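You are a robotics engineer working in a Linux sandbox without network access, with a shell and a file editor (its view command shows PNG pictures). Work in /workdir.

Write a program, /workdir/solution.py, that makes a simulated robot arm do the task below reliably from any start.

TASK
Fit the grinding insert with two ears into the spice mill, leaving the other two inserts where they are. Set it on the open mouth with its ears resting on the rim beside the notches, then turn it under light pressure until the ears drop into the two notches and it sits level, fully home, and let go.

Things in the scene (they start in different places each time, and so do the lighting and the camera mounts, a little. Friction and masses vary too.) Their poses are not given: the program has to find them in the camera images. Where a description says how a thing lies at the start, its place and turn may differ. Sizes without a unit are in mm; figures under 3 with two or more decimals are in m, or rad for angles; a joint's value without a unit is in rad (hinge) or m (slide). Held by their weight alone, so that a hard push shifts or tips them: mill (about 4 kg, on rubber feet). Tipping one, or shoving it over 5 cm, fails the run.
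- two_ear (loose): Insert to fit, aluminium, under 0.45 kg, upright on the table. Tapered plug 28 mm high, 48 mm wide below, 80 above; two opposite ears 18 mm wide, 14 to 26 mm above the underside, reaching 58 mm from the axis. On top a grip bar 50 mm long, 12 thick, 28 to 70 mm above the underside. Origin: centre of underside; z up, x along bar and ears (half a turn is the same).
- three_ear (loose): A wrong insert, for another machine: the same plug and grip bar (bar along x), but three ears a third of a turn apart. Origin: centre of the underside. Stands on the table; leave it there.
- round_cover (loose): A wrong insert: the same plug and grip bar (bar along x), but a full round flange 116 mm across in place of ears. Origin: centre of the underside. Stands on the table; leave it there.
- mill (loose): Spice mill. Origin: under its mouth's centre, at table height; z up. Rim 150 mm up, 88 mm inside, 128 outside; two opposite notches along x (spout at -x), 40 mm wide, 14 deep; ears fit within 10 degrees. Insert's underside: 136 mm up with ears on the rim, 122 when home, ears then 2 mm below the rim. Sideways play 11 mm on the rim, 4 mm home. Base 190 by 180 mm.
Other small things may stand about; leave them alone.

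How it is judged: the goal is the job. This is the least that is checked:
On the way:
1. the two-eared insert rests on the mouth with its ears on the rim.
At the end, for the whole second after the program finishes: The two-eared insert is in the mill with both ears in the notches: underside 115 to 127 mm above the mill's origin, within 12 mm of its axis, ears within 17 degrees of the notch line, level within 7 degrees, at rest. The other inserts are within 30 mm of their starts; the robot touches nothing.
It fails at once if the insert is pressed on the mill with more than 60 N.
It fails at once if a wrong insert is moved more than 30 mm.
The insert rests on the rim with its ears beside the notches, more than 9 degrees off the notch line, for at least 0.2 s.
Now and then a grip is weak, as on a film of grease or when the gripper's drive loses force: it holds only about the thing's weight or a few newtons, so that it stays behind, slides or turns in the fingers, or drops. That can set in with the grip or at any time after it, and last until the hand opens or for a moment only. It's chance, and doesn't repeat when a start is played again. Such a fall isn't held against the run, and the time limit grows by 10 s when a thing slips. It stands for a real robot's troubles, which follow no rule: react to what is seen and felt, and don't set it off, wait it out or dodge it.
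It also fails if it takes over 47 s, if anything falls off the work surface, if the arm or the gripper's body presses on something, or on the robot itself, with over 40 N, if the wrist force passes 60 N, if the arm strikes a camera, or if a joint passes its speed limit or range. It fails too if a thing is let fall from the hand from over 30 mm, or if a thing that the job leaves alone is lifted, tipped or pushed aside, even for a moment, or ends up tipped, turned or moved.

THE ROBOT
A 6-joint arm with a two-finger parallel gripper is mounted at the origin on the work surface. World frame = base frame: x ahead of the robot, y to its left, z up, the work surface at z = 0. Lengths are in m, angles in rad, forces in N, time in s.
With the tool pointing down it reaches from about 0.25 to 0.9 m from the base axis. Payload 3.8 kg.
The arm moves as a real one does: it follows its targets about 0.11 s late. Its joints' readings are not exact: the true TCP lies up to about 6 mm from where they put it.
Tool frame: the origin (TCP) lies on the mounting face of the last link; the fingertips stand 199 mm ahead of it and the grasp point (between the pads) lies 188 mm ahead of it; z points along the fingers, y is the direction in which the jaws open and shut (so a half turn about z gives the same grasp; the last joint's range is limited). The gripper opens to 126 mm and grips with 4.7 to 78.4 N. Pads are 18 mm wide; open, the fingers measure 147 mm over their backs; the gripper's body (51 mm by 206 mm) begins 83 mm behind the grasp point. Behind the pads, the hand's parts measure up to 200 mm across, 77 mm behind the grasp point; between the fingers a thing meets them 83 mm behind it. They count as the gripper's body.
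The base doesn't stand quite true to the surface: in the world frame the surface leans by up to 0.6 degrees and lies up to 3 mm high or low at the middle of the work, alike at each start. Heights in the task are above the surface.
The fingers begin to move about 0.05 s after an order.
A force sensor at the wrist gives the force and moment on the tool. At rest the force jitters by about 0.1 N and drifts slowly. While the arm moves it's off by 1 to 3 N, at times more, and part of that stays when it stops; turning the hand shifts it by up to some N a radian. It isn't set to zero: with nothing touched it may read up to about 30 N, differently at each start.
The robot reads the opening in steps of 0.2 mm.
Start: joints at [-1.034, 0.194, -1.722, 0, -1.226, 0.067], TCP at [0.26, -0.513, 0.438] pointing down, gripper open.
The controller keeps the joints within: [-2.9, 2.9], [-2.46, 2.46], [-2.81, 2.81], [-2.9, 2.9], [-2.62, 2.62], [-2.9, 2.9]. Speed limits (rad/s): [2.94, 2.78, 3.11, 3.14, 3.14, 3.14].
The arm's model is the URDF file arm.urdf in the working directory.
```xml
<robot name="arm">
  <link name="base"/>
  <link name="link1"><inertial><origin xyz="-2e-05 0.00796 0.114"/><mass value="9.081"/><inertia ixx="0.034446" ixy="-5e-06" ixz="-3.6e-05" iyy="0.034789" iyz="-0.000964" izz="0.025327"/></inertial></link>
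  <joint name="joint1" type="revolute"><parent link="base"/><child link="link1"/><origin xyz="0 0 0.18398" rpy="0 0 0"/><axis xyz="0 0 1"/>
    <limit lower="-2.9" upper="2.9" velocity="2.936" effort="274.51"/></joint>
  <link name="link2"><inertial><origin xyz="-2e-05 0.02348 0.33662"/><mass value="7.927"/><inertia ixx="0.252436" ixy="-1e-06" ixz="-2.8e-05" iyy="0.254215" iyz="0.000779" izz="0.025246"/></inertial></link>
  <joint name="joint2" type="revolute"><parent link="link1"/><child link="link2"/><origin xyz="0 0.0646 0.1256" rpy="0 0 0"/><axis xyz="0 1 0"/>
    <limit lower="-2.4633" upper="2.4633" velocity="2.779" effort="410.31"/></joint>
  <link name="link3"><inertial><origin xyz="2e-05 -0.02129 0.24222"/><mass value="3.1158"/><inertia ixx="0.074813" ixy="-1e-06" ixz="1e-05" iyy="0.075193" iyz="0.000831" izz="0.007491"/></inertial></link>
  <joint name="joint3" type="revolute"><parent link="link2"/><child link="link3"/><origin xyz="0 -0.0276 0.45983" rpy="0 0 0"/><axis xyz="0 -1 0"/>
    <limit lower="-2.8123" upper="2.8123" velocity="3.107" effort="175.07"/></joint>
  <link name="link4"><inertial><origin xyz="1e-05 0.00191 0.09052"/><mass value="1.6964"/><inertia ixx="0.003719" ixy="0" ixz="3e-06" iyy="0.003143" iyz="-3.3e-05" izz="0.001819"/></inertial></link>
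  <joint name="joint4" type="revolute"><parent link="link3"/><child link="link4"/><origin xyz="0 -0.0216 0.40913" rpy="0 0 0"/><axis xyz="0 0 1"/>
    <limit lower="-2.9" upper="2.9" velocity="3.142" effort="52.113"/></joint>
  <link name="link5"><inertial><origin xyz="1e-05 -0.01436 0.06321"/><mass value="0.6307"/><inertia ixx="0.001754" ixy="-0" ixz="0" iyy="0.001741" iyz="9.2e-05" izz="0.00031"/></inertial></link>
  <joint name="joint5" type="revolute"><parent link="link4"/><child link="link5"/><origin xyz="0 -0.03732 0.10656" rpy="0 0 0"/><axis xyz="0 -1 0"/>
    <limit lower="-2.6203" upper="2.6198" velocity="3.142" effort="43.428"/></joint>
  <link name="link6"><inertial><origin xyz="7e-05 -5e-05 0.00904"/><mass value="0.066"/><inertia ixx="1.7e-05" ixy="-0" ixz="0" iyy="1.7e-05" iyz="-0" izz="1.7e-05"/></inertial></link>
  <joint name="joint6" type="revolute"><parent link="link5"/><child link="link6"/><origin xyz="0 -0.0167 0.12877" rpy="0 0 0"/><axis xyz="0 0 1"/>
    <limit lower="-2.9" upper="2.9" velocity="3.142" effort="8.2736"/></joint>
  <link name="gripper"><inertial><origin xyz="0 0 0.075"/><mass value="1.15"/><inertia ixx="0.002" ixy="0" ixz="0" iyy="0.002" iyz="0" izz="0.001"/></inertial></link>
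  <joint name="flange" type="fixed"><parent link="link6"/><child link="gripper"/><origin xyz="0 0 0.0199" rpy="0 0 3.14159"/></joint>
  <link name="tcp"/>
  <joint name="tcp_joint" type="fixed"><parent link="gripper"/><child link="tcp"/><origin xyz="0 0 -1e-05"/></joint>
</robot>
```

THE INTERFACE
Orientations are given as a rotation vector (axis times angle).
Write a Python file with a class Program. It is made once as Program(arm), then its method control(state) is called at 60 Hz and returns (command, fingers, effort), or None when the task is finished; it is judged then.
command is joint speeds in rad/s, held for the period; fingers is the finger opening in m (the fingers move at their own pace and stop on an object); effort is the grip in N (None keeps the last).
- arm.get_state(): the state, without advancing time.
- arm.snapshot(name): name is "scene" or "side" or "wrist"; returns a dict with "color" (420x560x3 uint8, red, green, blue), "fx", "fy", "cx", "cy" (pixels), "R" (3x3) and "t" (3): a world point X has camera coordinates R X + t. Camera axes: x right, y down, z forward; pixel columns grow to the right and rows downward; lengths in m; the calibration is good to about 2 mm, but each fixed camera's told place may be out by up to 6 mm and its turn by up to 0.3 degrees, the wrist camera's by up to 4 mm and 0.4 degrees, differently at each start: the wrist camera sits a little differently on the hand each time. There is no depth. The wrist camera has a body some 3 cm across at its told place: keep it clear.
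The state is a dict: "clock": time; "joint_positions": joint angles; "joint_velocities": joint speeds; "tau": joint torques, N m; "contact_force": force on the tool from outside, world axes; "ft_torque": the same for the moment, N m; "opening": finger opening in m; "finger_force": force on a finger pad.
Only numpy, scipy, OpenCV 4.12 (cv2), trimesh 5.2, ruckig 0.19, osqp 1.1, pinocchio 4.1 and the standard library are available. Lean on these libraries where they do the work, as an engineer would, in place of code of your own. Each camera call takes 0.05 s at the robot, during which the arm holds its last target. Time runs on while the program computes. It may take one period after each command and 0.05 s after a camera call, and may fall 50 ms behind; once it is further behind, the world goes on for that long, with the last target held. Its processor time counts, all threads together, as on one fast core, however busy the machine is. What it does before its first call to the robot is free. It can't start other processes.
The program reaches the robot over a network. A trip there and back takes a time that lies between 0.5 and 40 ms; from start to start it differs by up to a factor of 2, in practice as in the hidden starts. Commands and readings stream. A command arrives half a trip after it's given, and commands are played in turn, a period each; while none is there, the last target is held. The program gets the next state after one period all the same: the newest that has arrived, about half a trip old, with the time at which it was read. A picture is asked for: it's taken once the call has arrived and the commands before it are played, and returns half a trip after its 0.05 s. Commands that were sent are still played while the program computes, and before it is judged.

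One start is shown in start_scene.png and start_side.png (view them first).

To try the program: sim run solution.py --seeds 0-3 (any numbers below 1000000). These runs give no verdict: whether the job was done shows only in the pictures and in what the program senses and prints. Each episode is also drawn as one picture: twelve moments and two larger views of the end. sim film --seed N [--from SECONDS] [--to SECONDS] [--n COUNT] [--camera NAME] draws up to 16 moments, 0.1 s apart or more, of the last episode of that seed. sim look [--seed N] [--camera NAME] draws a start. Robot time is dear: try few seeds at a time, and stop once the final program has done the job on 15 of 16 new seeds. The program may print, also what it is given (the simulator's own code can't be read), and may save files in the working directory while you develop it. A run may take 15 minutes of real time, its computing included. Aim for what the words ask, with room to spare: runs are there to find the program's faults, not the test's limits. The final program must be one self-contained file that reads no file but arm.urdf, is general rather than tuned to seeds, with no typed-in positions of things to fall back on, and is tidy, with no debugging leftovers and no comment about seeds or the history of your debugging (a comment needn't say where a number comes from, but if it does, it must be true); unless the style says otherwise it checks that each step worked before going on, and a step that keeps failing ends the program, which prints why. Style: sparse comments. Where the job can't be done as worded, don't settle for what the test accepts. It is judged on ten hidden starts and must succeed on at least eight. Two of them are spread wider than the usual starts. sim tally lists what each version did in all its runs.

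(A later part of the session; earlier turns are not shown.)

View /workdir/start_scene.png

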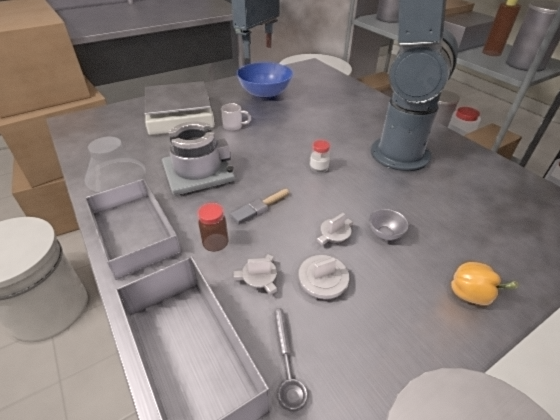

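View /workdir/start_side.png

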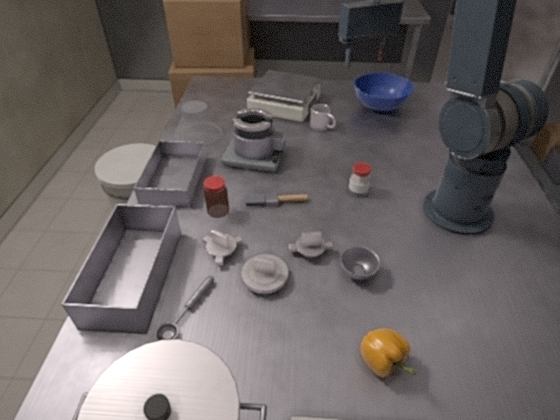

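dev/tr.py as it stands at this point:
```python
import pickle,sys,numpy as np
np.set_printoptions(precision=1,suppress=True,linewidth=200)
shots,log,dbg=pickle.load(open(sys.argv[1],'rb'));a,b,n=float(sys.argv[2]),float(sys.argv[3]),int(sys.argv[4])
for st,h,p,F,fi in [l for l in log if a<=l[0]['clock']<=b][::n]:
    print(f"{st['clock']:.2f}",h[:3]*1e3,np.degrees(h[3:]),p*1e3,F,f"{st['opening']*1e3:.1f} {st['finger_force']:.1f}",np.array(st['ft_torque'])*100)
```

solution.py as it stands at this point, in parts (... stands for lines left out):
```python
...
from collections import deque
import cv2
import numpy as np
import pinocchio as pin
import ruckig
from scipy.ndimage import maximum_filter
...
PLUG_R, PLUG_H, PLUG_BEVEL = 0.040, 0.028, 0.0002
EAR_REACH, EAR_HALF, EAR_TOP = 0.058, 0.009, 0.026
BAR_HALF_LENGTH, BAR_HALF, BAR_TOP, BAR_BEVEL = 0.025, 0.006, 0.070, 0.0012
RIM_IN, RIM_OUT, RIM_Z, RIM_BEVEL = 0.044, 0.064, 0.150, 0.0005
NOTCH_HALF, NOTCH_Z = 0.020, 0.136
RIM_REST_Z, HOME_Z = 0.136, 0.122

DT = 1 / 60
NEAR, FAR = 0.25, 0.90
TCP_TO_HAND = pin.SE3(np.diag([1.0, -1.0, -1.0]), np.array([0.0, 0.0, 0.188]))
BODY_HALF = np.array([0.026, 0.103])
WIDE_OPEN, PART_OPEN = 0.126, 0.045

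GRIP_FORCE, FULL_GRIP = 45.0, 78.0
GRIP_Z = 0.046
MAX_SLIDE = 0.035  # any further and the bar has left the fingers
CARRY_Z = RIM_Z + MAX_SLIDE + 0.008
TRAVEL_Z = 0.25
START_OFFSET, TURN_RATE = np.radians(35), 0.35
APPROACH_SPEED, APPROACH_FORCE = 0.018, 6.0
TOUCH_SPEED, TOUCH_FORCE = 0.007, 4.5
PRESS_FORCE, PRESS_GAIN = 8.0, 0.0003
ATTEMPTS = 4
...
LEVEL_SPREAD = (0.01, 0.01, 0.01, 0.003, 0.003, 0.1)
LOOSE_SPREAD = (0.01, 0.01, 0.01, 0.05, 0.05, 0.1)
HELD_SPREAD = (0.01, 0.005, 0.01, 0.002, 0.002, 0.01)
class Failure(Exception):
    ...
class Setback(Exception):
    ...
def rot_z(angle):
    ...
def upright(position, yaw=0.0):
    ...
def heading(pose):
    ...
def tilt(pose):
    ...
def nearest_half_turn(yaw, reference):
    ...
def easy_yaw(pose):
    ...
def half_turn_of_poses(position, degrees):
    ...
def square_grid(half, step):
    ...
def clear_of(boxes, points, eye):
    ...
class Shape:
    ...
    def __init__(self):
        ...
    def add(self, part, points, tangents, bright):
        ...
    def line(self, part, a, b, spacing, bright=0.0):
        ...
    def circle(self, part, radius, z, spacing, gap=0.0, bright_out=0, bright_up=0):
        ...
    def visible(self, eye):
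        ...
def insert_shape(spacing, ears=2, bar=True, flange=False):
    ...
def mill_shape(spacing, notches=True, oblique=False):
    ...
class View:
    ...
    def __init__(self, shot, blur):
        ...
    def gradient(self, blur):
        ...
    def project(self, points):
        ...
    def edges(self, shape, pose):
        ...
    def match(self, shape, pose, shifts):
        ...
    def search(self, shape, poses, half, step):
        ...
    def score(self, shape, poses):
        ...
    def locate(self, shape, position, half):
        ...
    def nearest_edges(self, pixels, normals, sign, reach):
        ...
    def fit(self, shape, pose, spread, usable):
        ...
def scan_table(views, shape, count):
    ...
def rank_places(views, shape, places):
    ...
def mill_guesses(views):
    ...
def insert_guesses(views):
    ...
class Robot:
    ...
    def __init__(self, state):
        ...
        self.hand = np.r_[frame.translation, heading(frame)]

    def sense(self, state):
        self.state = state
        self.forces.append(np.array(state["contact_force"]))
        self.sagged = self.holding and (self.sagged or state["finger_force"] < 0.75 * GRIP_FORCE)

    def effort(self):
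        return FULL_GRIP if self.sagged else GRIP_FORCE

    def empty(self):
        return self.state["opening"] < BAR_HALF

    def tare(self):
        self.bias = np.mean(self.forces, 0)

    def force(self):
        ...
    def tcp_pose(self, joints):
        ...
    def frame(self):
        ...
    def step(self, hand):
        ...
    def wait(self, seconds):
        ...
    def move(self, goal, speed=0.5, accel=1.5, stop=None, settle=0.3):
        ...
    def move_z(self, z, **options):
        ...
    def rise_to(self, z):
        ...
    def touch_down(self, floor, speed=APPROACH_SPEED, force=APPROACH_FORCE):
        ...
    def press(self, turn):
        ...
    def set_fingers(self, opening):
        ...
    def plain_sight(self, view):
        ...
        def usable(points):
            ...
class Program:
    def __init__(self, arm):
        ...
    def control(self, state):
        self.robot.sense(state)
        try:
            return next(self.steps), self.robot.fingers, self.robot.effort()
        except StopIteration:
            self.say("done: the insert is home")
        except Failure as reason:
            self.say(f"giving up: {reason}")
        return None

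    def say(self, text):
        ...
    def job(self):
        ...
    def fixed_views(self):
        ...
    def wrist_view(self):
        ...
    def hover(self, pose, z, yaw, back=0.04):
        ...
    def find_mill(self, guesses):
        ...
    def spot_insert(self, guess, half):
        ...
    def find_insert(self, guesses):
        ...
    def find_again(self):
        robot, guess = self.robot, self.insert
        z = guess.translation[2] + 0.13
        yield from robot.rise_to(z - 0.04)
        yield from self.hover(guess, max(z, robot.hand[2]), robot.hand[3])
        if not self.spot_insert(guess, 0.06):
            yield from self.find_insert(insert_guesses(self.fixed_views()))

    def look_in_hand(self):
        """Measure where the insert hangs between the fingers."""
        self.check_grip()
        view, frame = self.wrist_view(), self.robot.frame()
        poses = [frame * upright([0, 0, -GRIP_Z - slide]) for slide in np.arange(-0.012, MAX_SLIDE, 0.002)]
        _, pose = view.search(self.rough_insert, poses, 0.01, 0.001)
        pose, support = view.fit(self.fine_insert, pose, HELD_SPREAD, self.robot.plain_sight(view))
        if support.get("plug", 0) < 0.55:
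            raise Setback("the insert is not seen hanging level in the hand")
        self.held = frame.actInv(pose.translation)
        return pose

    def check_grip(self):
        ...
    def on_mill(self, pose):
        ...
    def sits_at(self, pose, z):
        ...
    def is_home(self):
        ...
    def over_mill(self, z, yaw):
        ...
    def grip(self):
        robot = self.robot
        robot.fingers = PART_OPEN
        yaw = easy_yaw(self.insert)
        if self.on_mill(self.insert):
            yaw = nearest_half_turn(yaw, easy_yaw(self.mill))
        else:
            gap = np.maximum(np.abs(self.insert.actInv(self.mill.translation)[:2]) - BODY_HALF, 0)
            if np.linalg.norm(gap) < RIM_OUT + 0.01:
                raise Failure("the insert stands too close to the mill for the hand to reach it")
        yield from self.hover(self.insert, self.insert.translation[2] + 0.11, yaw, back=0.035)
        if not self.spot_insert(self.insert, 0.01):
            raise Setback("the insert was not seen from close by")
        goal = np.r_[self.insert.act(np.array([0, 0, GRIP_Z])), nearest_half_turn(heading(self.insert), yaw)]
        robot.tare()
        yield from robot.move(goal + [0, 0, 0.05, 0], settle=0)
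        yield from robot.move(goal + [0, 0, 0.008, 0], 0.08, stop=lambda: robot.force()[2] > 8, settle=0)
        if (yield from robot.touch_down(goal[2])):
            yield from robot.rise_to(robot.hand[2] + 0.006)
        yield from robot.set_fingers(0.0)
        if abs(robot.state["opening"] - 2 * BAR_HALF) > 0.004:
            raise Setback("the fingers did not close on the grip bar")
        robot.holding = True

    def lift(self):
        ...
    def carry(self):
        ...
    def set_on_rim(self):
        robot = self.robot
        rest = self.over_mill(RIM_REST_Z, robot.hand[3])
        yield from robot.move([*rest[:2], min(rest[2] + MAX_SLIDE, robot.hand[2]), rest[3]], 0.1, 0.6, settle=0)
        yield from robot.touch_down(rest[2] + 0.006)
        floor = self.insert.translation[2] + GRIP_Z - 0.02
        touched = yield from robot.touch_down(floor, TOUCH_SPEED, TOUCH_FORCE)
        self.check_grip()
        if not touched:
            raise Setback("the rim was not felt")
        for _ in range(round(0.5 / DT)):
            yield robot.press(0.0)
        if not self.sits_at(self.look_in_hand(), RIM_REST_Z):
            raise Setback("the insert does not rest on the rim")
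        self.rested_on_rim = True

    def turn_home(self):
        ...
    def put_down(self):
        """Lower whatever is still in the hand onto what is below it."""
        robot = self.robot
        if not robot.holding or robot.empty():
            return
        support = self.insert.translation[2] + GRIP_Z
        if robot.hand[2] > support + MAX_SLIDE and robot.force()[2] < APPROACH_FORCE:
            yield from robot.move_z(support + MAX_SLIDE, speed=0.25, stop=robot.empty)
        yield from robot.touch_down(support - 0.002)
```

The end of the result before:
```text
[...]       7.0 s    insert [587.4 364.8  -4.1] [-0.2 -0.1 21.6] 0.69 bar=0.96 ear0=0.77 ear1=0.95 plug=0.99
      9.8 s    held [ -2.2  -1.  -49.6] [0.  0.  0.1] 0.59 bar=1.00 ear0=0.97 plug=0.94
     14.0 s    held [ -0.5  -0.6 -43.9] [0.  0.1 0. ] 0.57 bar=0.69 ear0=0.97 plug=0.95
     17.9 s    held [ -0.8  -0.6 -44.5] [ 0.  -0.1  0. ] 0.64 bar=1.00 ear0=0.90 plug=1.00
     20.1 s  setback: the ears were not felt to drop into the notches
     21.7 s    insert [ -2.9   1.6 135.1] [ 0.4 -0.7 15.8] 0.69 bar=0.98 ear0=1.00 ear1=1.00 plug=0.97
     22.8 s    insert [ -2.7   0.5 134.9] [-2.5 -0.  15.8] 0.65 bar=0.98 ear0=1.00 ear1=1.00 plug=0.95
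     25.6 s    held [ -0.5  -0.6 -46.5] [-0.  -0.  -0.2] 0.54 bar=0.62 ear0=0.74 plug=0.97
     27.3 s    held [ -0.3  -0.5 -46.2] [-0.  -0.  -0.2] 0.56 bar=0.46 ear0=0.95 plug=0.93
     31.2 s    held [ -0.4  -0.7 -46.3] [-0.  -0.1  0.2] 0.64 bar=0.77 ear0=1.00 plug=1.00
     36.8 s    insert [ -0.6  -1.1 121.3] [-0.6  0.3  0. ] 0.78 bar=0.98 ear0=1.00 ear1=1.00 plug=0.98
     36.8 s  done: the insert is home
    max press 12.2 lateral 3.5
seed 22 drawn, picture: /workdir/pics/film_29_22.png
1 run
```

```bash
cd /workdir; python3 - <<'E'
import pickle,numpy as np
s,log,d=pickle.load(open('/workdir/data/run_5158922385.pkl','rb'))
F=np.array([l[3] for l in log]);k=np.linalg.norm(F,axis=1).argmax();print(log[k][0]['clock'],F[k])
E
python3 dev/tr.py data/run_5158922385.pkl 11.8 13.8 3
```

View /workdir/pics/film_27_20.png

```text
12.75 [-3.3089871   3.37236776 62.65746165]
11.80 [ 510.3 -209.8  242.7] [7.3] [ 511.2 -209.   244.6] [0. 0. 0.] 11.8 45.0 [-25.7 -28.2 -17.4]
11.90 [ 510.2 -209.8  242.4] [7.3] [ 511.2 -209.   244.4] [-0.2 -0.1 -0.1] 11.8 45.0 [-23.5 -27.3 -16.9]
11.95 [ 510.2 -209.8  241.4] [7.3] [ 511.2 -209.   244.4] [-0.2 -0.1 -0.1] 11.8 45.0 [-25.  -26.9 -17.7]
12.00 [ 510.1 -209.9  239. ] [7.3] [ 511.3 -209.   244.3] [-0.2  0.   0.2] 11.8 45.0 [-24.4 -27.  -16.9]
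12.05 [ 510.  -210.   235.4] [7.3] [ 511.5 -209.2  243.9] [-0.1  0.6  0.6] 11.8 45.0 [-23.6 -28.  -16.7]
12.10 [ 509.8 -210.1  231. ] [7.3] [ 511.7 -209.7  243. ] [0.1 0.2 0.9] 11.8 45.0 [-24.9 -27.6 -16.3]
12.15 [ 509.6 -210.2  226.6] [7.3] [ 511.8 -210.1  241. ] [-0.1 -0.4  1.3] 11.8 45.0 [-25.7 -28.8 -16.9]
12.20 [ 509.4 -210.3  222.7] [7.3] [ 511.6 -210.3  237.5] [-0.8  0.3  2.6] 12.9 0.0 [-23.1 -27.6 -16.8]
12.25 [ 509.3 -210.3  219.9] [7.3] [ 511.1 -210.5  232.8] [-0.3  0.1  3.6] 13.6 0.0 [-24.5 -25.8 -17.2]
12.30 [ 509.3 -210.4  218.5] [7.3] [ 510.4 -210.5  227.8] [-0.5 -0.3  3.1] 13.9 0.0 [-24.9 -25.9 -16.4]
12.35 [ 509.2 -210.4  218.1] [7.3] [ 509.6 -210.4  223.3] [ 0.1 -0.3  2.6] 13.9 0.0 [-23.5 -27.3 -16.6]
12.40 [ 509.2 -210.4  217.7] [7.3] [ 508.9 -210.3  220.1] [ 0.1 -0.4  2.3] 14.1 0.0 [-23.8 -26.5 -16.9]
12.45 [ 509.2 -210.4  216.8] [7.3] [ 508.8 -210.3  218.5] [-0.1 -0.5  2.3] 14.1 0.0 [-23.4 -24.5 -16.9]
12.50 [ 509.2 -210.4  215.9] [7.3] [ 509.1 -210.4  218. ] [-0.2 -0.1  2.8] 14.1 0.0 [-23.7 -27.  -16.9]
12.55 [ 509.2 -210.4  215. ] [7.3] [ 509.6 -210.6  217.9] [-0.1 -0.1  3. ] 14.1 0.0 [-24.9 -25.4 -16.1]
12.60 [ 509.2 -210.4  214.1] [7.3] [ 510.2 -210.8  217.7] [ 0.  -0.5  3.9] 11.5 1.3 [-47.9 -12.8 -16.8]
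12.65 [ 509.2 -210.4  214.3] [7.3] [ 510.7 -211.3  218.3] [-4.6 -2.3 29.1] 4.9 19.2 [  6.7  60.8 -11.4]
12.70 [ 509.2 -210.4  214.9] [7.3] [ 510.9 -211.6  218.6] [-3.9  3.2 58. ] 1.8 29.1 [ 49.8  40.6 -10.7]
12.75 [ 509.2 -210.4  215.7] [7.3] [ 510.9 -211.6  218.6] [-3.3  3.4 62.7] 0.9 30.1 [ 53.4  42.  -10.9]
12.80 [ 509.2 -210.4  216.5] [7.3] [ 511.  -211.7  218.7] [-3.9  3.3 59.7] 0.7 27.6 [ 45.5  70.  -12.8]
12.85 [ 509.2 -210.4  217.3] [7.3] [ 511.  -211.7  218.7] [-5.5  2.9 55.8] 0.7 26.1 [ 44.1  95.9 -13.5]
12.90 [ 509.2 -210.4  217.9] [7.3] [ 511.1 -211.7  218.8] [-6.1  2.8 53.9] 0.7 25.3 [ 42.8 107.7 -12.5]
12.95 [ 509.1 -210.4  218.6] [7.3] [ 511.1 -211.7  218.8] [-7.   2.7 52.1] 0.7 24.3 [ 40.9 123.9 -13.8]
13.00 [ 509.1 -210.4  219.3] [7.3] [ 511.1 -211.7  218.8] [-7.4  2.4 50. ] 0.5 23.0 [ 33.6 123.2 -14.1]
13.05 [ 509.  -210.4  219.9] [7.3] [ 511.2 -211.7  218.8] [-7.8  2.4 47.9] 0.5 22.2 [ 34.7 141.7 -15.5]
13.10 [ 509.  -210.4  220.4] [7.3] [ 511.1 -211.7  218.9] [-7.1  2.5 45.5] 0.5 20.6 [ 35.4  97.3 -14.9]
13.15 [ 509.  -210.4  220.4] [7.3] [ 511.1 -211.7  218.9] [-5.   2.4 41.6] 0.5 18.7 [ 33.5  67.3 -14.7]
13.20 [ 509.  -210.4  220.4] [7.3] [ 511.  -211.7  218.9] [-3.3  2.1 37.1] 3.0 15.7 [ 14.7  19.5 -14.5]
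13.25 [ 509.  -210.4  220.4] [7.3] [ 510.9 -211.6  218.6] [ 0.8  0.2 23.4] 11.1 8.3 [ -8.6 -59.8 -18.3]
13.30 [ 509.  -210.4  220.4] [7.3] [ 510.8 -211.6  218.5] [ 1.9  0.4 15.3] 21.3 4.8 [  8.  -85.8 -20.4]
13.35 [ 509.  -210.4  220.4] [7.3] [ 510.6 -211.5  218.2] [0.8 0.1 5.2] 32.1 0.0 [-22.6 -22.1 -16.5]
13.40 [ 509.  -210.4  220.4] [7.3] [ 510.6 -211.5  218.3] [0.1 0.1 2.9] 40.4 0.0 [-23.6 -27.8 -17.1]
13.45 [ 509.  -210.4  220.4] [7.3] [ 510.6 -211.5  218.3] [0.2 0.1 2.8] 43.4 0.0 [-26.8 -35.4 -16.7]
13.50 [ 509.  -210.4  220.4] [7.3] [ 510.  -211.3  218.3] [ 0.1 -0.1  2.8] 44.4 0.0 [-23.2 -26.2 -17.3]
13.55 [ 509.  -210.4  220.4] [7.3] [ 509.6 -211.1  218.3] [-0.2 -0.3  2.8] 44.8 0.0 [-24.2 -26.5 -17.2]
13.60 [ 509.  -210.4  220.5] [7.3] [ 509.3 -211.1  218.3] [ 0.1 -0.3  3. ] 45.0 0.0 [-24.1 -27.2 -16.1]
13.65 [ 509.  -210.4  221.6] [7.3] [ 509.1 -211.   218.3] [ 0.1 -0.3  3. ] 45.0 0.0 [-23.6 -26.8 -16.7]
13.70 [ 509.  -210.4  224.3] [7.3] [ 508.8 -210.9  218.3] [ 0.  -0.4  2.9] 45.0 0.0 [-24.5 -29.6 -16.2]
13.75 [ 509.  -210.4  227.3] [7.3] [ 508.1 -210.7  218.8] [ 0.2 -0.5  2.6] 45.0 0.0 [-25.3 -30.1 -16.8]
13.80 [ 509.  -210.4  229.2] [7.3] [ 507.  -210.3  220. ] [ 0.3 -0.2  1.8] 45.0 0.0 [-22.9 -25.9 -16.7]
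```

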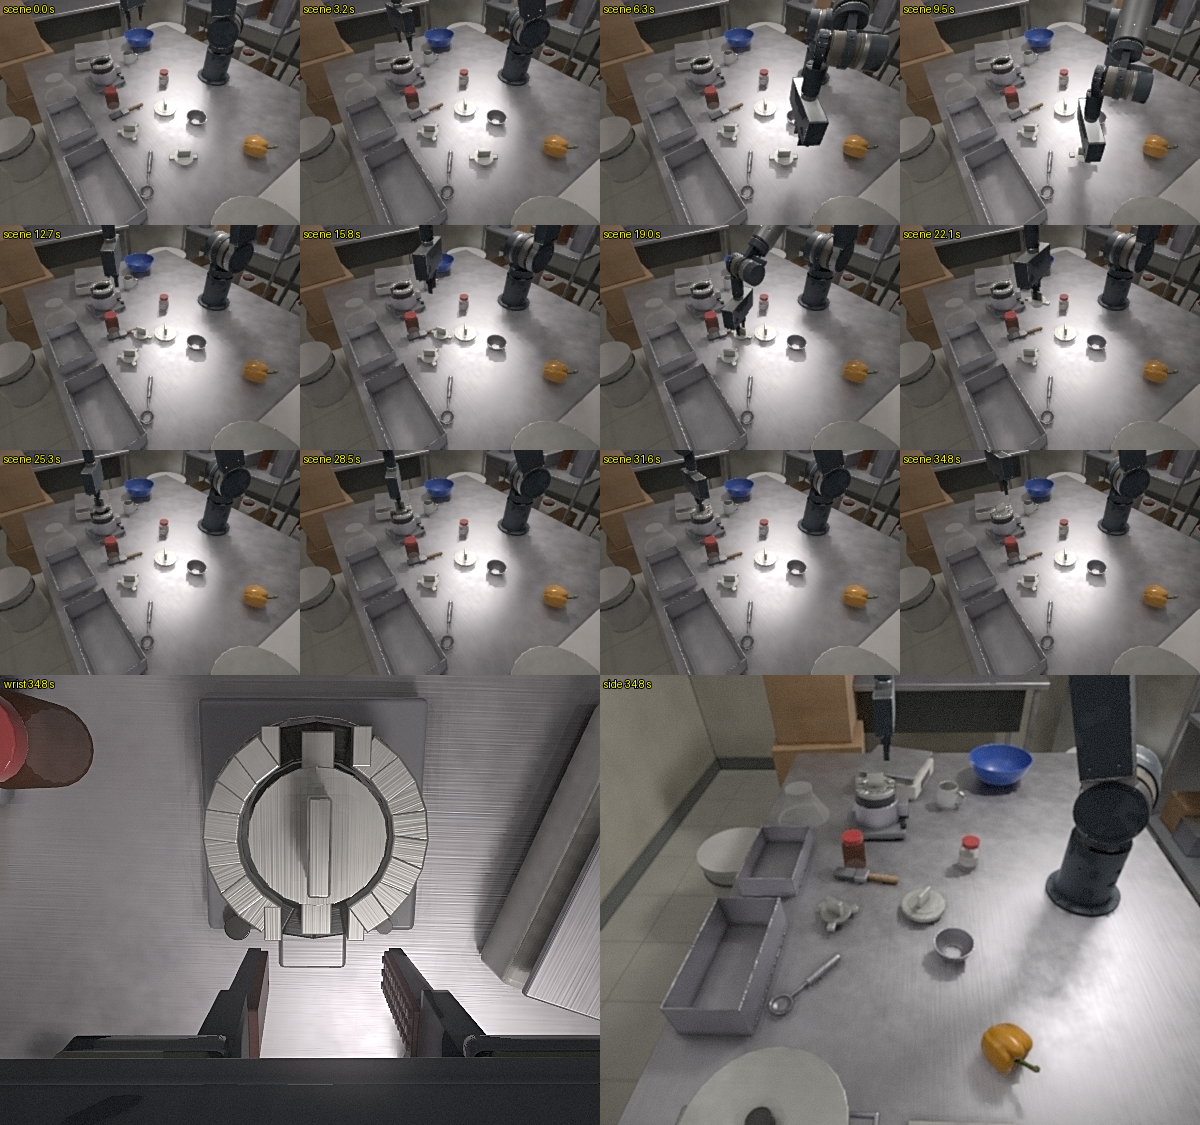

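```bash
cd /workdir; python3 - <<'E'
s=open('solution.py').read()
def R(a,b):
    global s
    assert s.count(a)==1,a
    s=s.replace(a,b)
R("WIDE_OPEN, PART_OPEN = 0.126, 0.045\n","WIDE_OPEN, PART_OPEN = 0.126, 0.045\nCLOSED = 0.008  # not fully, or the fingers could wedge over the bar's top after a slip\n")
R("GRIP_FORCE, FULL_GRIP = 45.0, 78.0\nGRIP_Z = 0.046\n","GRIP_FORCE, GRIP_Z = 45.0, 0.046\n")
R("CARRY_Z = RIM_Z + MAX_SLIDE + 0.008","CLEARANCE = MAX_SLIDE + 0.008\nCARRY_Z = RIM_Z + CLEARANCE")
R('''    def effort(self):
        return FULL_GRIP if self.sagged else GRIP_FORCE

''','')
R("self.robot.effort()","GRIP_FORCE")
R('self.state["opening"] < BAR_HALF','self.state["opening"] < CLOSED + 0.002')
R("robot.set_fingers(0.0)","robot.set_fingers(CLOSED)")
R('if abs(robot.state["opening"] - 2 * BAR_HALF) > 0.004:','if robot.empty() or robot.state["opening"] > 2 * BAR_HALF + 0.004:')
R("rest[2] + MAX_SLIDE, robot","rest[2] + CLEARANCE, robot")
R("support + MAX_SLIDE and","support + CLEARANCE and")
R("move_z(support + MAX_SLIDE,","move_z(support + CLEARANCE,")
R("rise_to(z - 0.04)","rise_to(z - 0.02)")
R("""        self.check_grip()
        if not touched:""","""        self.check_grip()
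        if not touched:""")
R("""        for _ in range(round(0.5 / DT)):
""","""        for _ in range(round(0.5 / DT)):
            self.check_grip()
""")
open('solution.py','w').write(s)
E
sed -i 's/l\[4\]==0/l[4]<.01/g; s/\.006<l\[0\]/.0105<l[0]/' dev/log.py; sed -i 's/r\[1\]==0/r[1]<.01/' dev/fault.py
mk(){ (cat solution.py dev/log.py; echo "_PH,_DL,_DU,_OP,_EF=$2"; cat dev/fault.py) > dev/f_$1.py; sim run dev/f_$1.py --seeds $3 | grep -v -e ' mill \[' -e printed; }
mk rim "'rim',.6,.4,.014,0" 21;  mk slide "'lift',1.8,.05,.013,0" 23
```

```text
seed 21: ran (37.32 s, 1.14 s of it while the program computed)
  peaks (forces smoothed over 0.04 s; joint_speed as a share of its limit): {'wrist_N': 12.72, 'joint_speed': 0.41}
    data/run_5297657087.pkl
      4.7 s    insert [688.  112.6  -1.5] [-0.2 -0.  13.6] 0.64 bar=0.98 ear0=0.92 ear1=1.00 plug=0.94
      5.9 s    insert [687.1 114.3  -1. ] [-0.4 -0.1 13.9] 0.72 bar=0.98 ear0=0.82 ear1=0.97 plug=0.97
      8.7 s    held [ -0.3  -0.7 -58. ] [-0.   0.  -0.1] 0.52 bar=0.93 ear0=0.85 plug=0.99
      8.7 s  setback: the insert slides in the fingers
     11.3 s    insert [687.7 113.4  -1.1] [-0.3 -0.  14. ] 0.69 bar=0.91 ear0=0.72 ear1=1.00 plug=0.99
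     12.2 s    insert [687.6 113.7  -0.9] [-0.4 -0.  14.1] 0.69 bar=0.91 ear0=0.64 ear1=1.00 plug=0.98
     15.0 s    held [ -1.3  -0.6 -46.3] [ 0.  -0.   0.6] 0.55 bar=1.00 ear0=1.00 plug=0.98
     18.0 s    held [ -0.3  -0.2 -43.7] [-0.   0.  -0.3] 0.5 bar=0.85 ear0=0.97 plug=0.86
     19.1 s  setback: the insert slipped out of the fingers
     20.8 s    insert [ -2.8   1.6 134.5] [  -0.8   -0.1 -145.1] 0.69 bar=0.98 ear0=0.95 ear1=1.00 plug=0.98
     21.7 s    insert [ -2.7   1.4 134.3] [  -0.9   -0.  -145. ] 0.68 bar=0.98 ear0=0.97 ear1=0.97 plug=0.97
     24.6 s    held [ -0.8  -0.5 -47.5] [-0.1 -0.  -0.3] 0.57 bar=1.00 ear0=0.97 plug=0.94
     25.8 s    held [ -0.8  -0.2 -46.3] [ 0.  -0.  -0.3] 0.54 bar=0.85 ear0=0.92 plug=0.83
     30.2 s    held [ -0.9  -0.4 -46.1] [-0.  -0.  -0.4] 0.59 bar=0.92 ear0=0.95 plug=0.98
     35.7 s    insert [ -1.2   0.4 121.6] [0.6 1.  0. ] 0.75 bar=0.91 ear0=1.00 ear1=1.00 plug=0.99
     35.7 s  done: the insert is home
    low finger force 120 8.1 23.6
    max press 8.0 lateral 1.8
seed 21 drawn, picture: /workdir/pics/film_30_21.png
1 run
seed 23: ran (33.62 s, 0.97 s of it while the program computed)
  peaks (forces smoothed over 0.04 s; joint_speed as a share of its limit): {'wrist_N': 20.99, 'joint_speed': 0.37}
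    data/run_5345200907.pkl
      5.1 s    insert [663.3 241.8   0.9] [  0.   -0.  143.6] 0.75 bar=0.96 ear0=1.00 ear1=1.00 plug=0.98
      6.2 s    insert [663.1 242.7   1.5] [  0.    0.1 143.7] 0.76 bar=1.00 ear0=1.00 ear1=0.97 plug=0.98
      9.1 s    held [ -0.9  -1.  -48.1] [0.  0.  0.1] 0.59 bar=1.00 ear0=1.00 plug=0.99
     10.4 s  setback: the grip has weakened
     14.9 s    insert [663.6 242.7   1.5] [ -0.    0.  143.5] 0.74 bar=1.00 ear0=1.00 ear1=0.95 plug=0.99
     15.8 s    insert [663.5 242.8   1.3] [  0.   -0.  143.5] 0.74 bar=0.96 ear0=1.00 ear1=0.95 plug=0.98
     18.7 s    held [ -1.3  -0.9 -48.1] [0.  0.  0.1] 0.59 bar=1.00 ear0=1.00 plug=0.99
     22.4 s    held [ -0.9  -0.2 -44.2] [ 0.  -0.  -0.5] 0.52 bar=1.00 ear0=1.00 plug=0.92
     26.7 s    held [ -1.   -0.6 -45.8] [-0.   0.  -0.2] 0.6 bar=1.00 ear0=0.97 plug=0.98
     32.1 s    insert [ -0.6   1.8 121.3] [ 0.6 -0.  -0.2] 0.78 bar=0.98 ear0=1.00 ear1=1.00 plug=0.98
     32.1 s  done: the insert is home
    low finger force 8 17.7 17.7167
    max press 10.5 lateral 2.1
seed 23 drawn, picture: /workdir/pics/film_31_23.png
1 run
```

```bash
cd /workdir; python3 dev/tr.py data/run_5345200907.pkl 17.5 18.2 3 | awk '{print $1,$(NF-5),$(NF-4),$(NF-3)}'; python3 dev/tr.py data/run_5345200907.pkl 10 13.6 12; python3 - <<'E'
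import re
s=open('solution.py').read()
for n in set(re.findall(r'\b[A-Z][A-Z_]{2,}\b',s))|set(re.findall(r'def (\w+)',s)):
    if len(re.findall(r'\b'+n+r'\b',s))<2: print('once',n)
print(max(map(len,s.splitlines())),len(s.splitlines()))
E
sim run solution.py --seeds 100-107
```

```text
17.50 -0.2] 45.0 0.0
17.55 -0.3] 42.5 0.0
17.60 -0.1] 34.4 0.0
17.65 -0.1] 24.3 0.0
17.70 ] 14.3 0.0
17.75 -0.7] 11.8 45.0
17.80 -0.6] 11.8 45.0
17.85 -0.5] 11.8 45.0
17.90 11.8 45.0 [-15.1
17.95 -0.8] 11.8 45.0
18.00 -0.7] 11.8 45.0
18.05 -0.7] 11.8 45.0
18.10 -0.9] 11.8 45.0
18.15 11.8 45.0 [-12.3
18.20 -3.3] 11.8 45.0
10.00 [663.1 242.8 217. ] [-36.3] [664.  243.2 192.1] [-1.5  0.6 -2.6] 11.8 40.9 [-12.9  -5.9  92.4]
10.20 [663.1 242.8 242.8] [-36.3] [664.7 243.5 233.4] [ 0.9 -0.4 -6.3] 11.8 45.0 [-11.4  -9.7  92.9]
10.40 [663.1 242.8 247.2] [-36.3] [664.1 243.3 248.3] [-0.   0.1 -1.7] 11.8 45.0 [-13.7  -6.3  93.2]
10.60 [663.1 242.8 228.7] [-36.3] [663.6 243.  248.5] [ 0.2  0.1 -2.2] 11.8 45.0 [-13.2  -7.7  92.9]
10.80 [663.1 242.8 179.5] [-36.3] [666.4 244.3 221.5] [-0.7  1.8 -3.2] 11.8 45.0 [-13.7  -6.   92.1]
11.00 [663.1 242.8 129.5] [-36.3] [664.8 243.6 168.2] [ 0.3 -0.5 -3. ] 11.8 45.0 [-13.3  -5.6  92.1]
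11.20 [663.1 242.8  92.6] [-36.3] [665.1 243.7 119.2] [ 0.5 -0.3 -2.5] 11.8 45.0 [-12.2  -7.8  91.8]
11.40 [663.1 242.8  90.5] [-36.3] [663.5 243.   93.6] [-0.2  0.5 -3.7] 11.8 45.0 [-14.4  -4.1  92.8]
11.60 [663.1 242.8  90.5] [-36.3] [664.5 243.4  93.3] [ 0.1 -0.1 -2. ] 11.8 45.0 [-13.3  -5.7  92.3]
11.80 [663.1 242.8  87.2] [-36.3] [664.9 243.6  92.4] [ 0.4 -0.1 -1.2] 11.8 45.0 [-13.1  -6.6  92.4]
12.00 [663.1 242.8  83.6] [-36.3] [663.7 243.1  86.9] [-0.2  0.1 -1.7] 11.8 45.0 [-12.6  -6.4  91.9]
12.20 [663.1 242.8  80. ] [-36.3] [663.7 243.1  83.1] [-0.5  0.2 -2.3] 11.8 45.0 [-12.6  -7.5  92.7]
12.40 [663.1 242.8  76.4] [-36.3] [663.7 243.1  79.5] [-0.2 -0.  -1.7] 11.8 45.0 [-13.4  -6.5  92.6]
12.60 [663.1 242.8  72.8] [-36.3] [663.7 243.1  75.8] [ 0.2 -0.1 -1.9] 11.8 45.0 [-12.8  -5.9  92.9]
12.80 [663.1 242.8  69.2] [-36.3] [663.7 243.1  72.2] [-0.1 -0.4 -1.6] 11.8 45.0 [-13.4  -6.6  94.1]
13.00 [663.1 242.8  65.6] [-36.3] [663.8 243.1  68.6] [-0.1 -0.1 -2. ] 11.8 45.0 [-13.1  -8.1  93.4]
13.20 [663.1 242.8  62. ] [-36.3] [663.7 243.1  65. ] [-0.2  0.  -2. ] 11.8 45.0 [-13.5  -5.6  92.2]
13.40 [663.1 242.8  61.1] [-36.3] [664.3 243.3  63.1] [-0.1  0.4  0.5] 22.4 0.0 [ -9.8 -12.5  93. ]
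13.60 [663.1 242.8  61.1] [-36.3] [663.8 243.1  61.8] [-0.  -0.1 -0.1] 44.4 0.0 [-13.4  -6.   93.1]
once control
once LOCAL_WORLD_ALIGNED
118 664
seed 100: ran (23.98 s, 0.81 s of it while the program computed)
  peaks (forces smoothed over 0.04 s; joint_speed as a share of its limit): {'wrist_N': 9.2, 'joint_speed': 0.41}
  printed:
     22.5 s  done: the insert is home
seed 101: ran (23.58 s, 0.78 s of it while the program computed)
  peaks (forces smoothed over 0.04 s; joint_speed as a share of its limit): {'wrist_N': 7.01, 'joint_speed': 0.52}
  printed:
     22.1 s  done: the insert is home
seed 102: ran (30.44 s, 0.88 s of it while the program computed)
  peaks (forces smoothed over 0.04 s; joint_speed as a share of its limit): {'wrist_N': 24.37, 'joint_speed': 0.29}
  printed:
      9.6 s  setback: the grip has weakened
     29.0 s  done: the insert is home
seed 103: ran (23.56 s, 0.77 s of it while the program computed)
  peaks (forces smoothed over 0.04 s; joint_speed as a share of its limit): {'wrist_N': 7.33, 'joint_speed': 0.32}
  printed:
     22.1 s  done: the insert is home
seed 104: ran (24.49 s, 0.83 s of it while the program computed)
  peaks (forces smoothed over 0.04 s; joint_speed as a share of its limit): {'wrist_N': 8.61, 'joint_speed': 0.42}
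  printed:
     23.0 s  done: the insert is home
seed 105: ran (23.26 s, 0.76 s of it while the program computed)
  peaks (forces smoothed over 0.04 s; joint_speed as a share of its limit): {'wrist_N': 7.87, 'joint_speed': 0.28}
  printed:
     21.8 s  done: the insert is home
seed 106: ran (24.71 s, 0.84 s of it while the program computed)
  peaks (forces smoothed over 0.04 s; joint_speed as a share of its limit): {'wrist_N': 7.49, 'joint_speed': 0.31}
  printed:
     23.2 s  done: the insert is home
seed 107: ran (23.46 s, 0.78 s of it while the program computed)
  peaks (forces smoothed over 0.04 s; joint_speed as a share of its limit): {'wrist_N': 9.2, 'joint_speed': 0.63}
  printed:
     22.0 s  done: the insert is home
seed 100 drawn, picture: /workdir/pics/film_39_100.png
seed 101 drawn, picture: /workdir/pics/film_39_101.png
seed 102 drawn, picture: /workdir/pics/film_39_102.png
seed 103 drawn, picture: /workdir/pics/film_39_103.png
seed 104 drawn, picture: /workdir/pics/film_39_104.png
seed 105 drawn, picture: /workdir/pics/film_39_105.png
seed 106 drawn, picture: /workdir/pics/film_39_106.png
seed 107 drawn, picture: /workdir/pics/film_39_107.png
8 run
```

```bash
cd /workdir; sim run solution.py --seeds 108-115 | grep -v -e printed -e drawn; python3 - <<'E'
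import cv2,glob,numpy as np
W=[];S=[]
for s in range(100,116):
    im=cv2.imread(glob.glob(f'/workdir/pics/film_*_{s}.png')[0])
    w=im[675:1025,130:530].copy();cv2.putText(w,str(s),(5,340),0,.8,(0,255,0),2);W.append(w)
    a=im[0:225,0:300];b=im[450:675,900:1200];S.append(cv2.resize(np.hstack([a[40:200,40:260],b[40:200,40:260]]),None,fx=1.1,fy=1.1))
cv2.imwrite('/tmp/m0.png',np.vstack([np.hstack(W[i:i+4]) for i in range(0,16,4)]))
cv2.imwrite('/tmp/m1.png',np.vstack([np.hstack(S[i:i+4]) for i in range(0,16,4)]))
E
```

View /tmp/m0.png

View /tmp/m1.png

```text
seed 108: ran (24.32 s, 0.79 s of it while the program computed)
  peaks (forces smoothed over 0.04 s; joint_speed as a share of its limit): {'wrist_N': 9.31, 'joint_speed': 0.35}
     22.9 s  done: the insert is home
seed 109: ran (23.42 s, 0.82 s of it while the program computed)
  peaks (forces smoothed over 0.04 s; joint_speed as a share of its limit): {'wrist_N': 7.26, 'joint_speed': 0.34}
     21.9 s  done: the insert is home
seed 110: ran (24.33 s, 0.77 s of it while the program computed)
  peaks (forces smoothed over 0.04 s; joint_speed as a share of its limit): {'wrist_N': 7.95, 'joint_speed': 0.35}
     22.9 s  done: the insert is home
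seed 111: ran (27.52 s, 1.0 s of it while the program computed)
  peaks (forces smoothed over 0.04 s; joint_speed as a share of its limit): {'wrist_N': 8.23, 'joint_speed': 0.52}
     26.0 s  done: the insert is home
seed 112: ran (25.0 s, 0.75 s of it while the program computed)
  peaks (forces smoothed over 0.04 s; joint_speed as a share of its limit): {'wrist_N': 9.97, 'joint_speed': 0.41}
     23.5 s  done: the insert is home
seed 113: ran (23.6 s, 0.75 s of it while the program computed)
  peaks (forces smoothed over 0.04 s; joint_speed as a share of its limit): {'wrist_N': 8.84, 'joint_speed': 0.59}
     22.1 s  done: the insert is home
seed 114: ran (24.91 s, 0.74 s of it while the program computed)
  peaks (forces smoothed over 0.04 s; joint_speed as a share of its limit): {'wrist_N': 9.41, 'joint_speed': 0.42}
     23.5 s  done: the insert is home
seed 115: ran (23.98 s, 0.83 s of it while the program computed)
  peaks (forces smoothed over 0.04 s; joint_speed as a share of its limit): {'wrist_N': 8.44, 'joint_speed': 0.57}
     22.5 s  done: the insert is home
8 run
```

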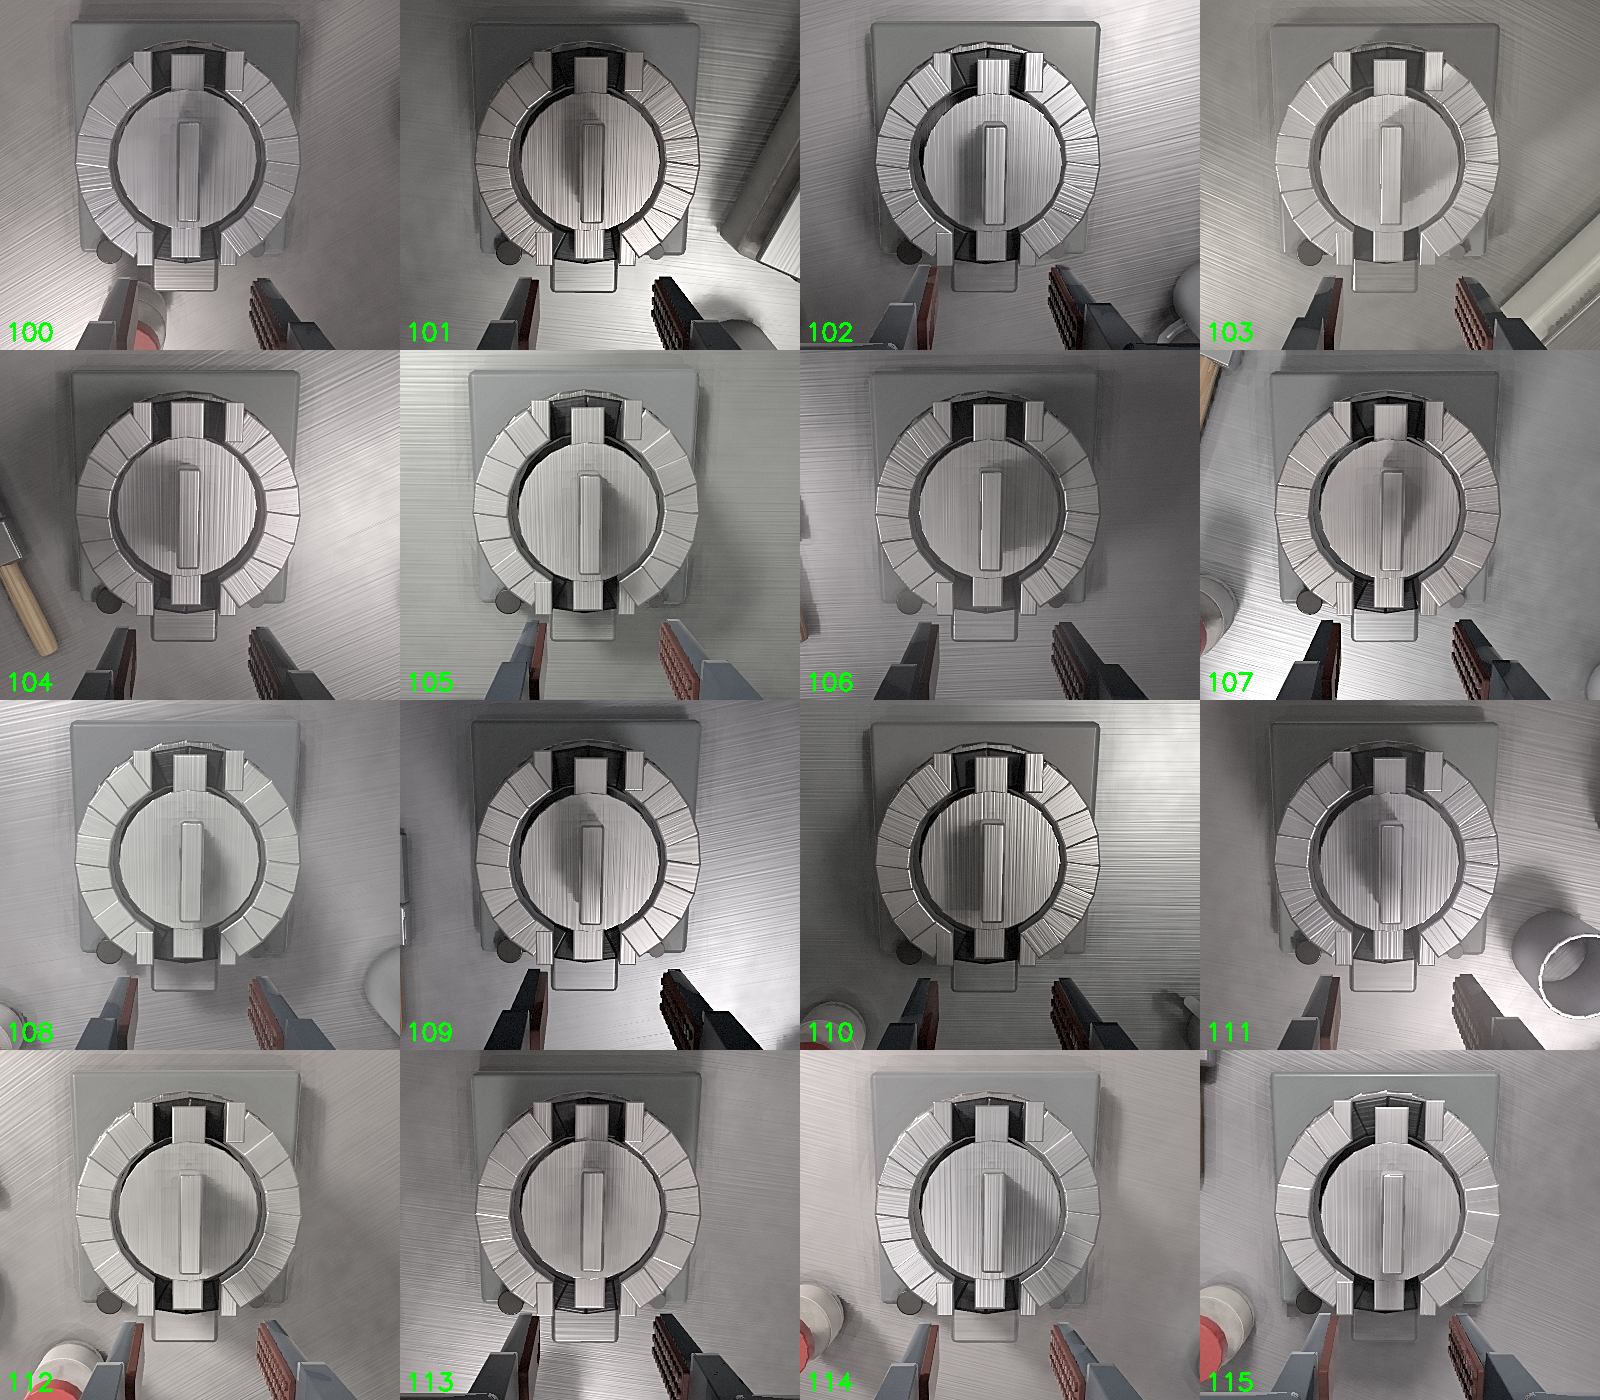

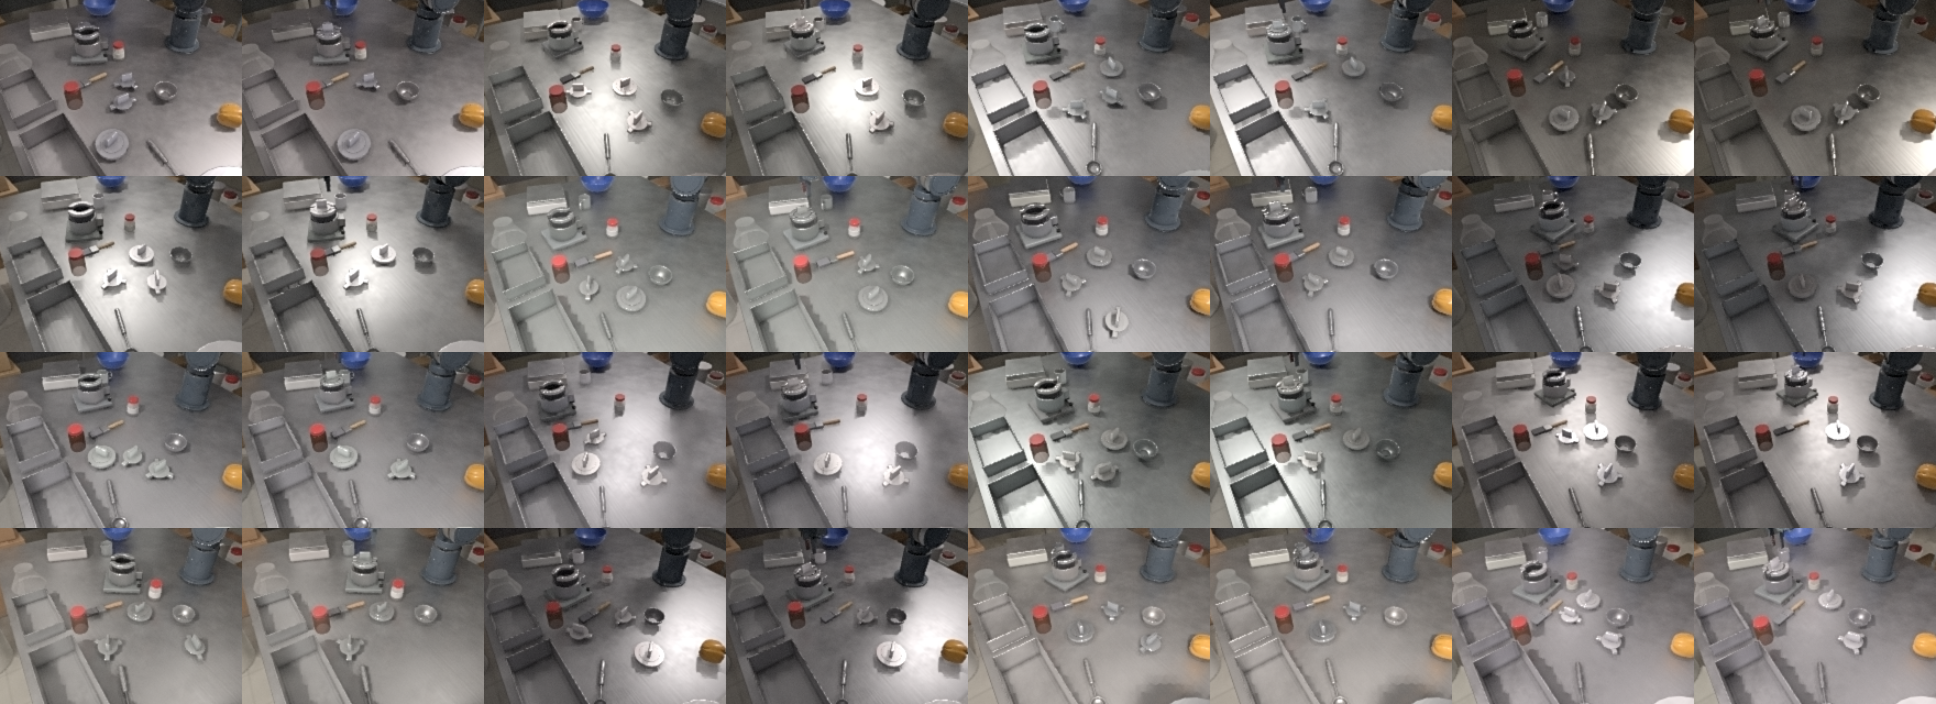

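```bash
cd /workdir; sim tally; rm -rf __pycache__; grep -n '#' solution.py; ls
```

```text
version 1, dev/probe.py: 1 runs, on seeds 0; peak wrist force 0 N, highest fall 0 mm, largest shift of a thing to be left alone 0 mm
version 2, dev/survey.py: 6 runs, on seeds 0-5; peak wrist force 2 N, highest fall 0 mm, largest shift of a thing to be left alone 0 mm
version 3, dev/try.py: 2 runs, on seeds 0-1; peak wrist force 12 N, highest fall 2 mm, largest shift of a thing to be left alone 0 mm
version 4, dev/try.py: 8 runs, on seeds 2-9; peak wrist force 34 N, highest fall 1 mm, largest shift of a thing to be left alone 0 mm
version 5, dev/try.py: 8 runs, on seeds 10-17; peak wrist force 10 N, highest fall 0 mm, largest shift of a thing to be left alone 0 mm
version 6, dev/f_lift.py: 1 runs, on seeds 15; peak wrist force 10 N, highest fall 0 mm, largest shift of a thing to be left alone 0 mm
version 7, dev/f_carry.py: 1 runs, on seeds 20; peak wrist force 8 N, highest fall 147 mm, largest shift of a thing to be left alone 40 mm
version 8, dev/f_rim.py: 1 runs, on seeds 21; peak wrist force 57 N, highest fall 44 mm, largest shift of a thing to be left alone 0 mm
version 9, dev/f_turn.py: 1 runs, on seeds 22; peak wrist force 9 N, highest fall 0 mm, largest shift of a thing to be left alone 0 mm
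version 10, dev/f_rim.py: 1 runs, on seeds 21; peak wrist force 13 N, highest fall 21 mm, largest shift of a thing to be left alone 0 mm
version 11, dev/f_slide.py: 1 runs, on seeds 23; peak wrist force 21 N, highest fall 0 mm, largest shift of a thing to be left alone 0 mm
version 12, solution.py as it stands: 16 runs, on seeds 100-115; peak wrist force 24 N, highest fall 0 mm, largest shift of a thing to be left alone 0 mm
28:CLOSED = 0.008  # not fully, or the fingers could wedge over the bar's top after a slip
31:MAX_SLIDE = 0.035  # any further and the bar has left the fingers
41:# Pose priors for the edge fit: x, y, z, roll, pitch, yaw.
189:        # Edge direction without its sign (doubled angle), then with it.
219:        weights[:, :2] -= weights[:, :2].mean(0)  # plain stripes must not score
453:        self.insert = None  # where the insert is believed to be, or to land if it falls
454:        self.held = None  # its origin in the hand's frame
arm.urdf
data
dev
pics
solution.py
start_scene.png
start_side.png
```

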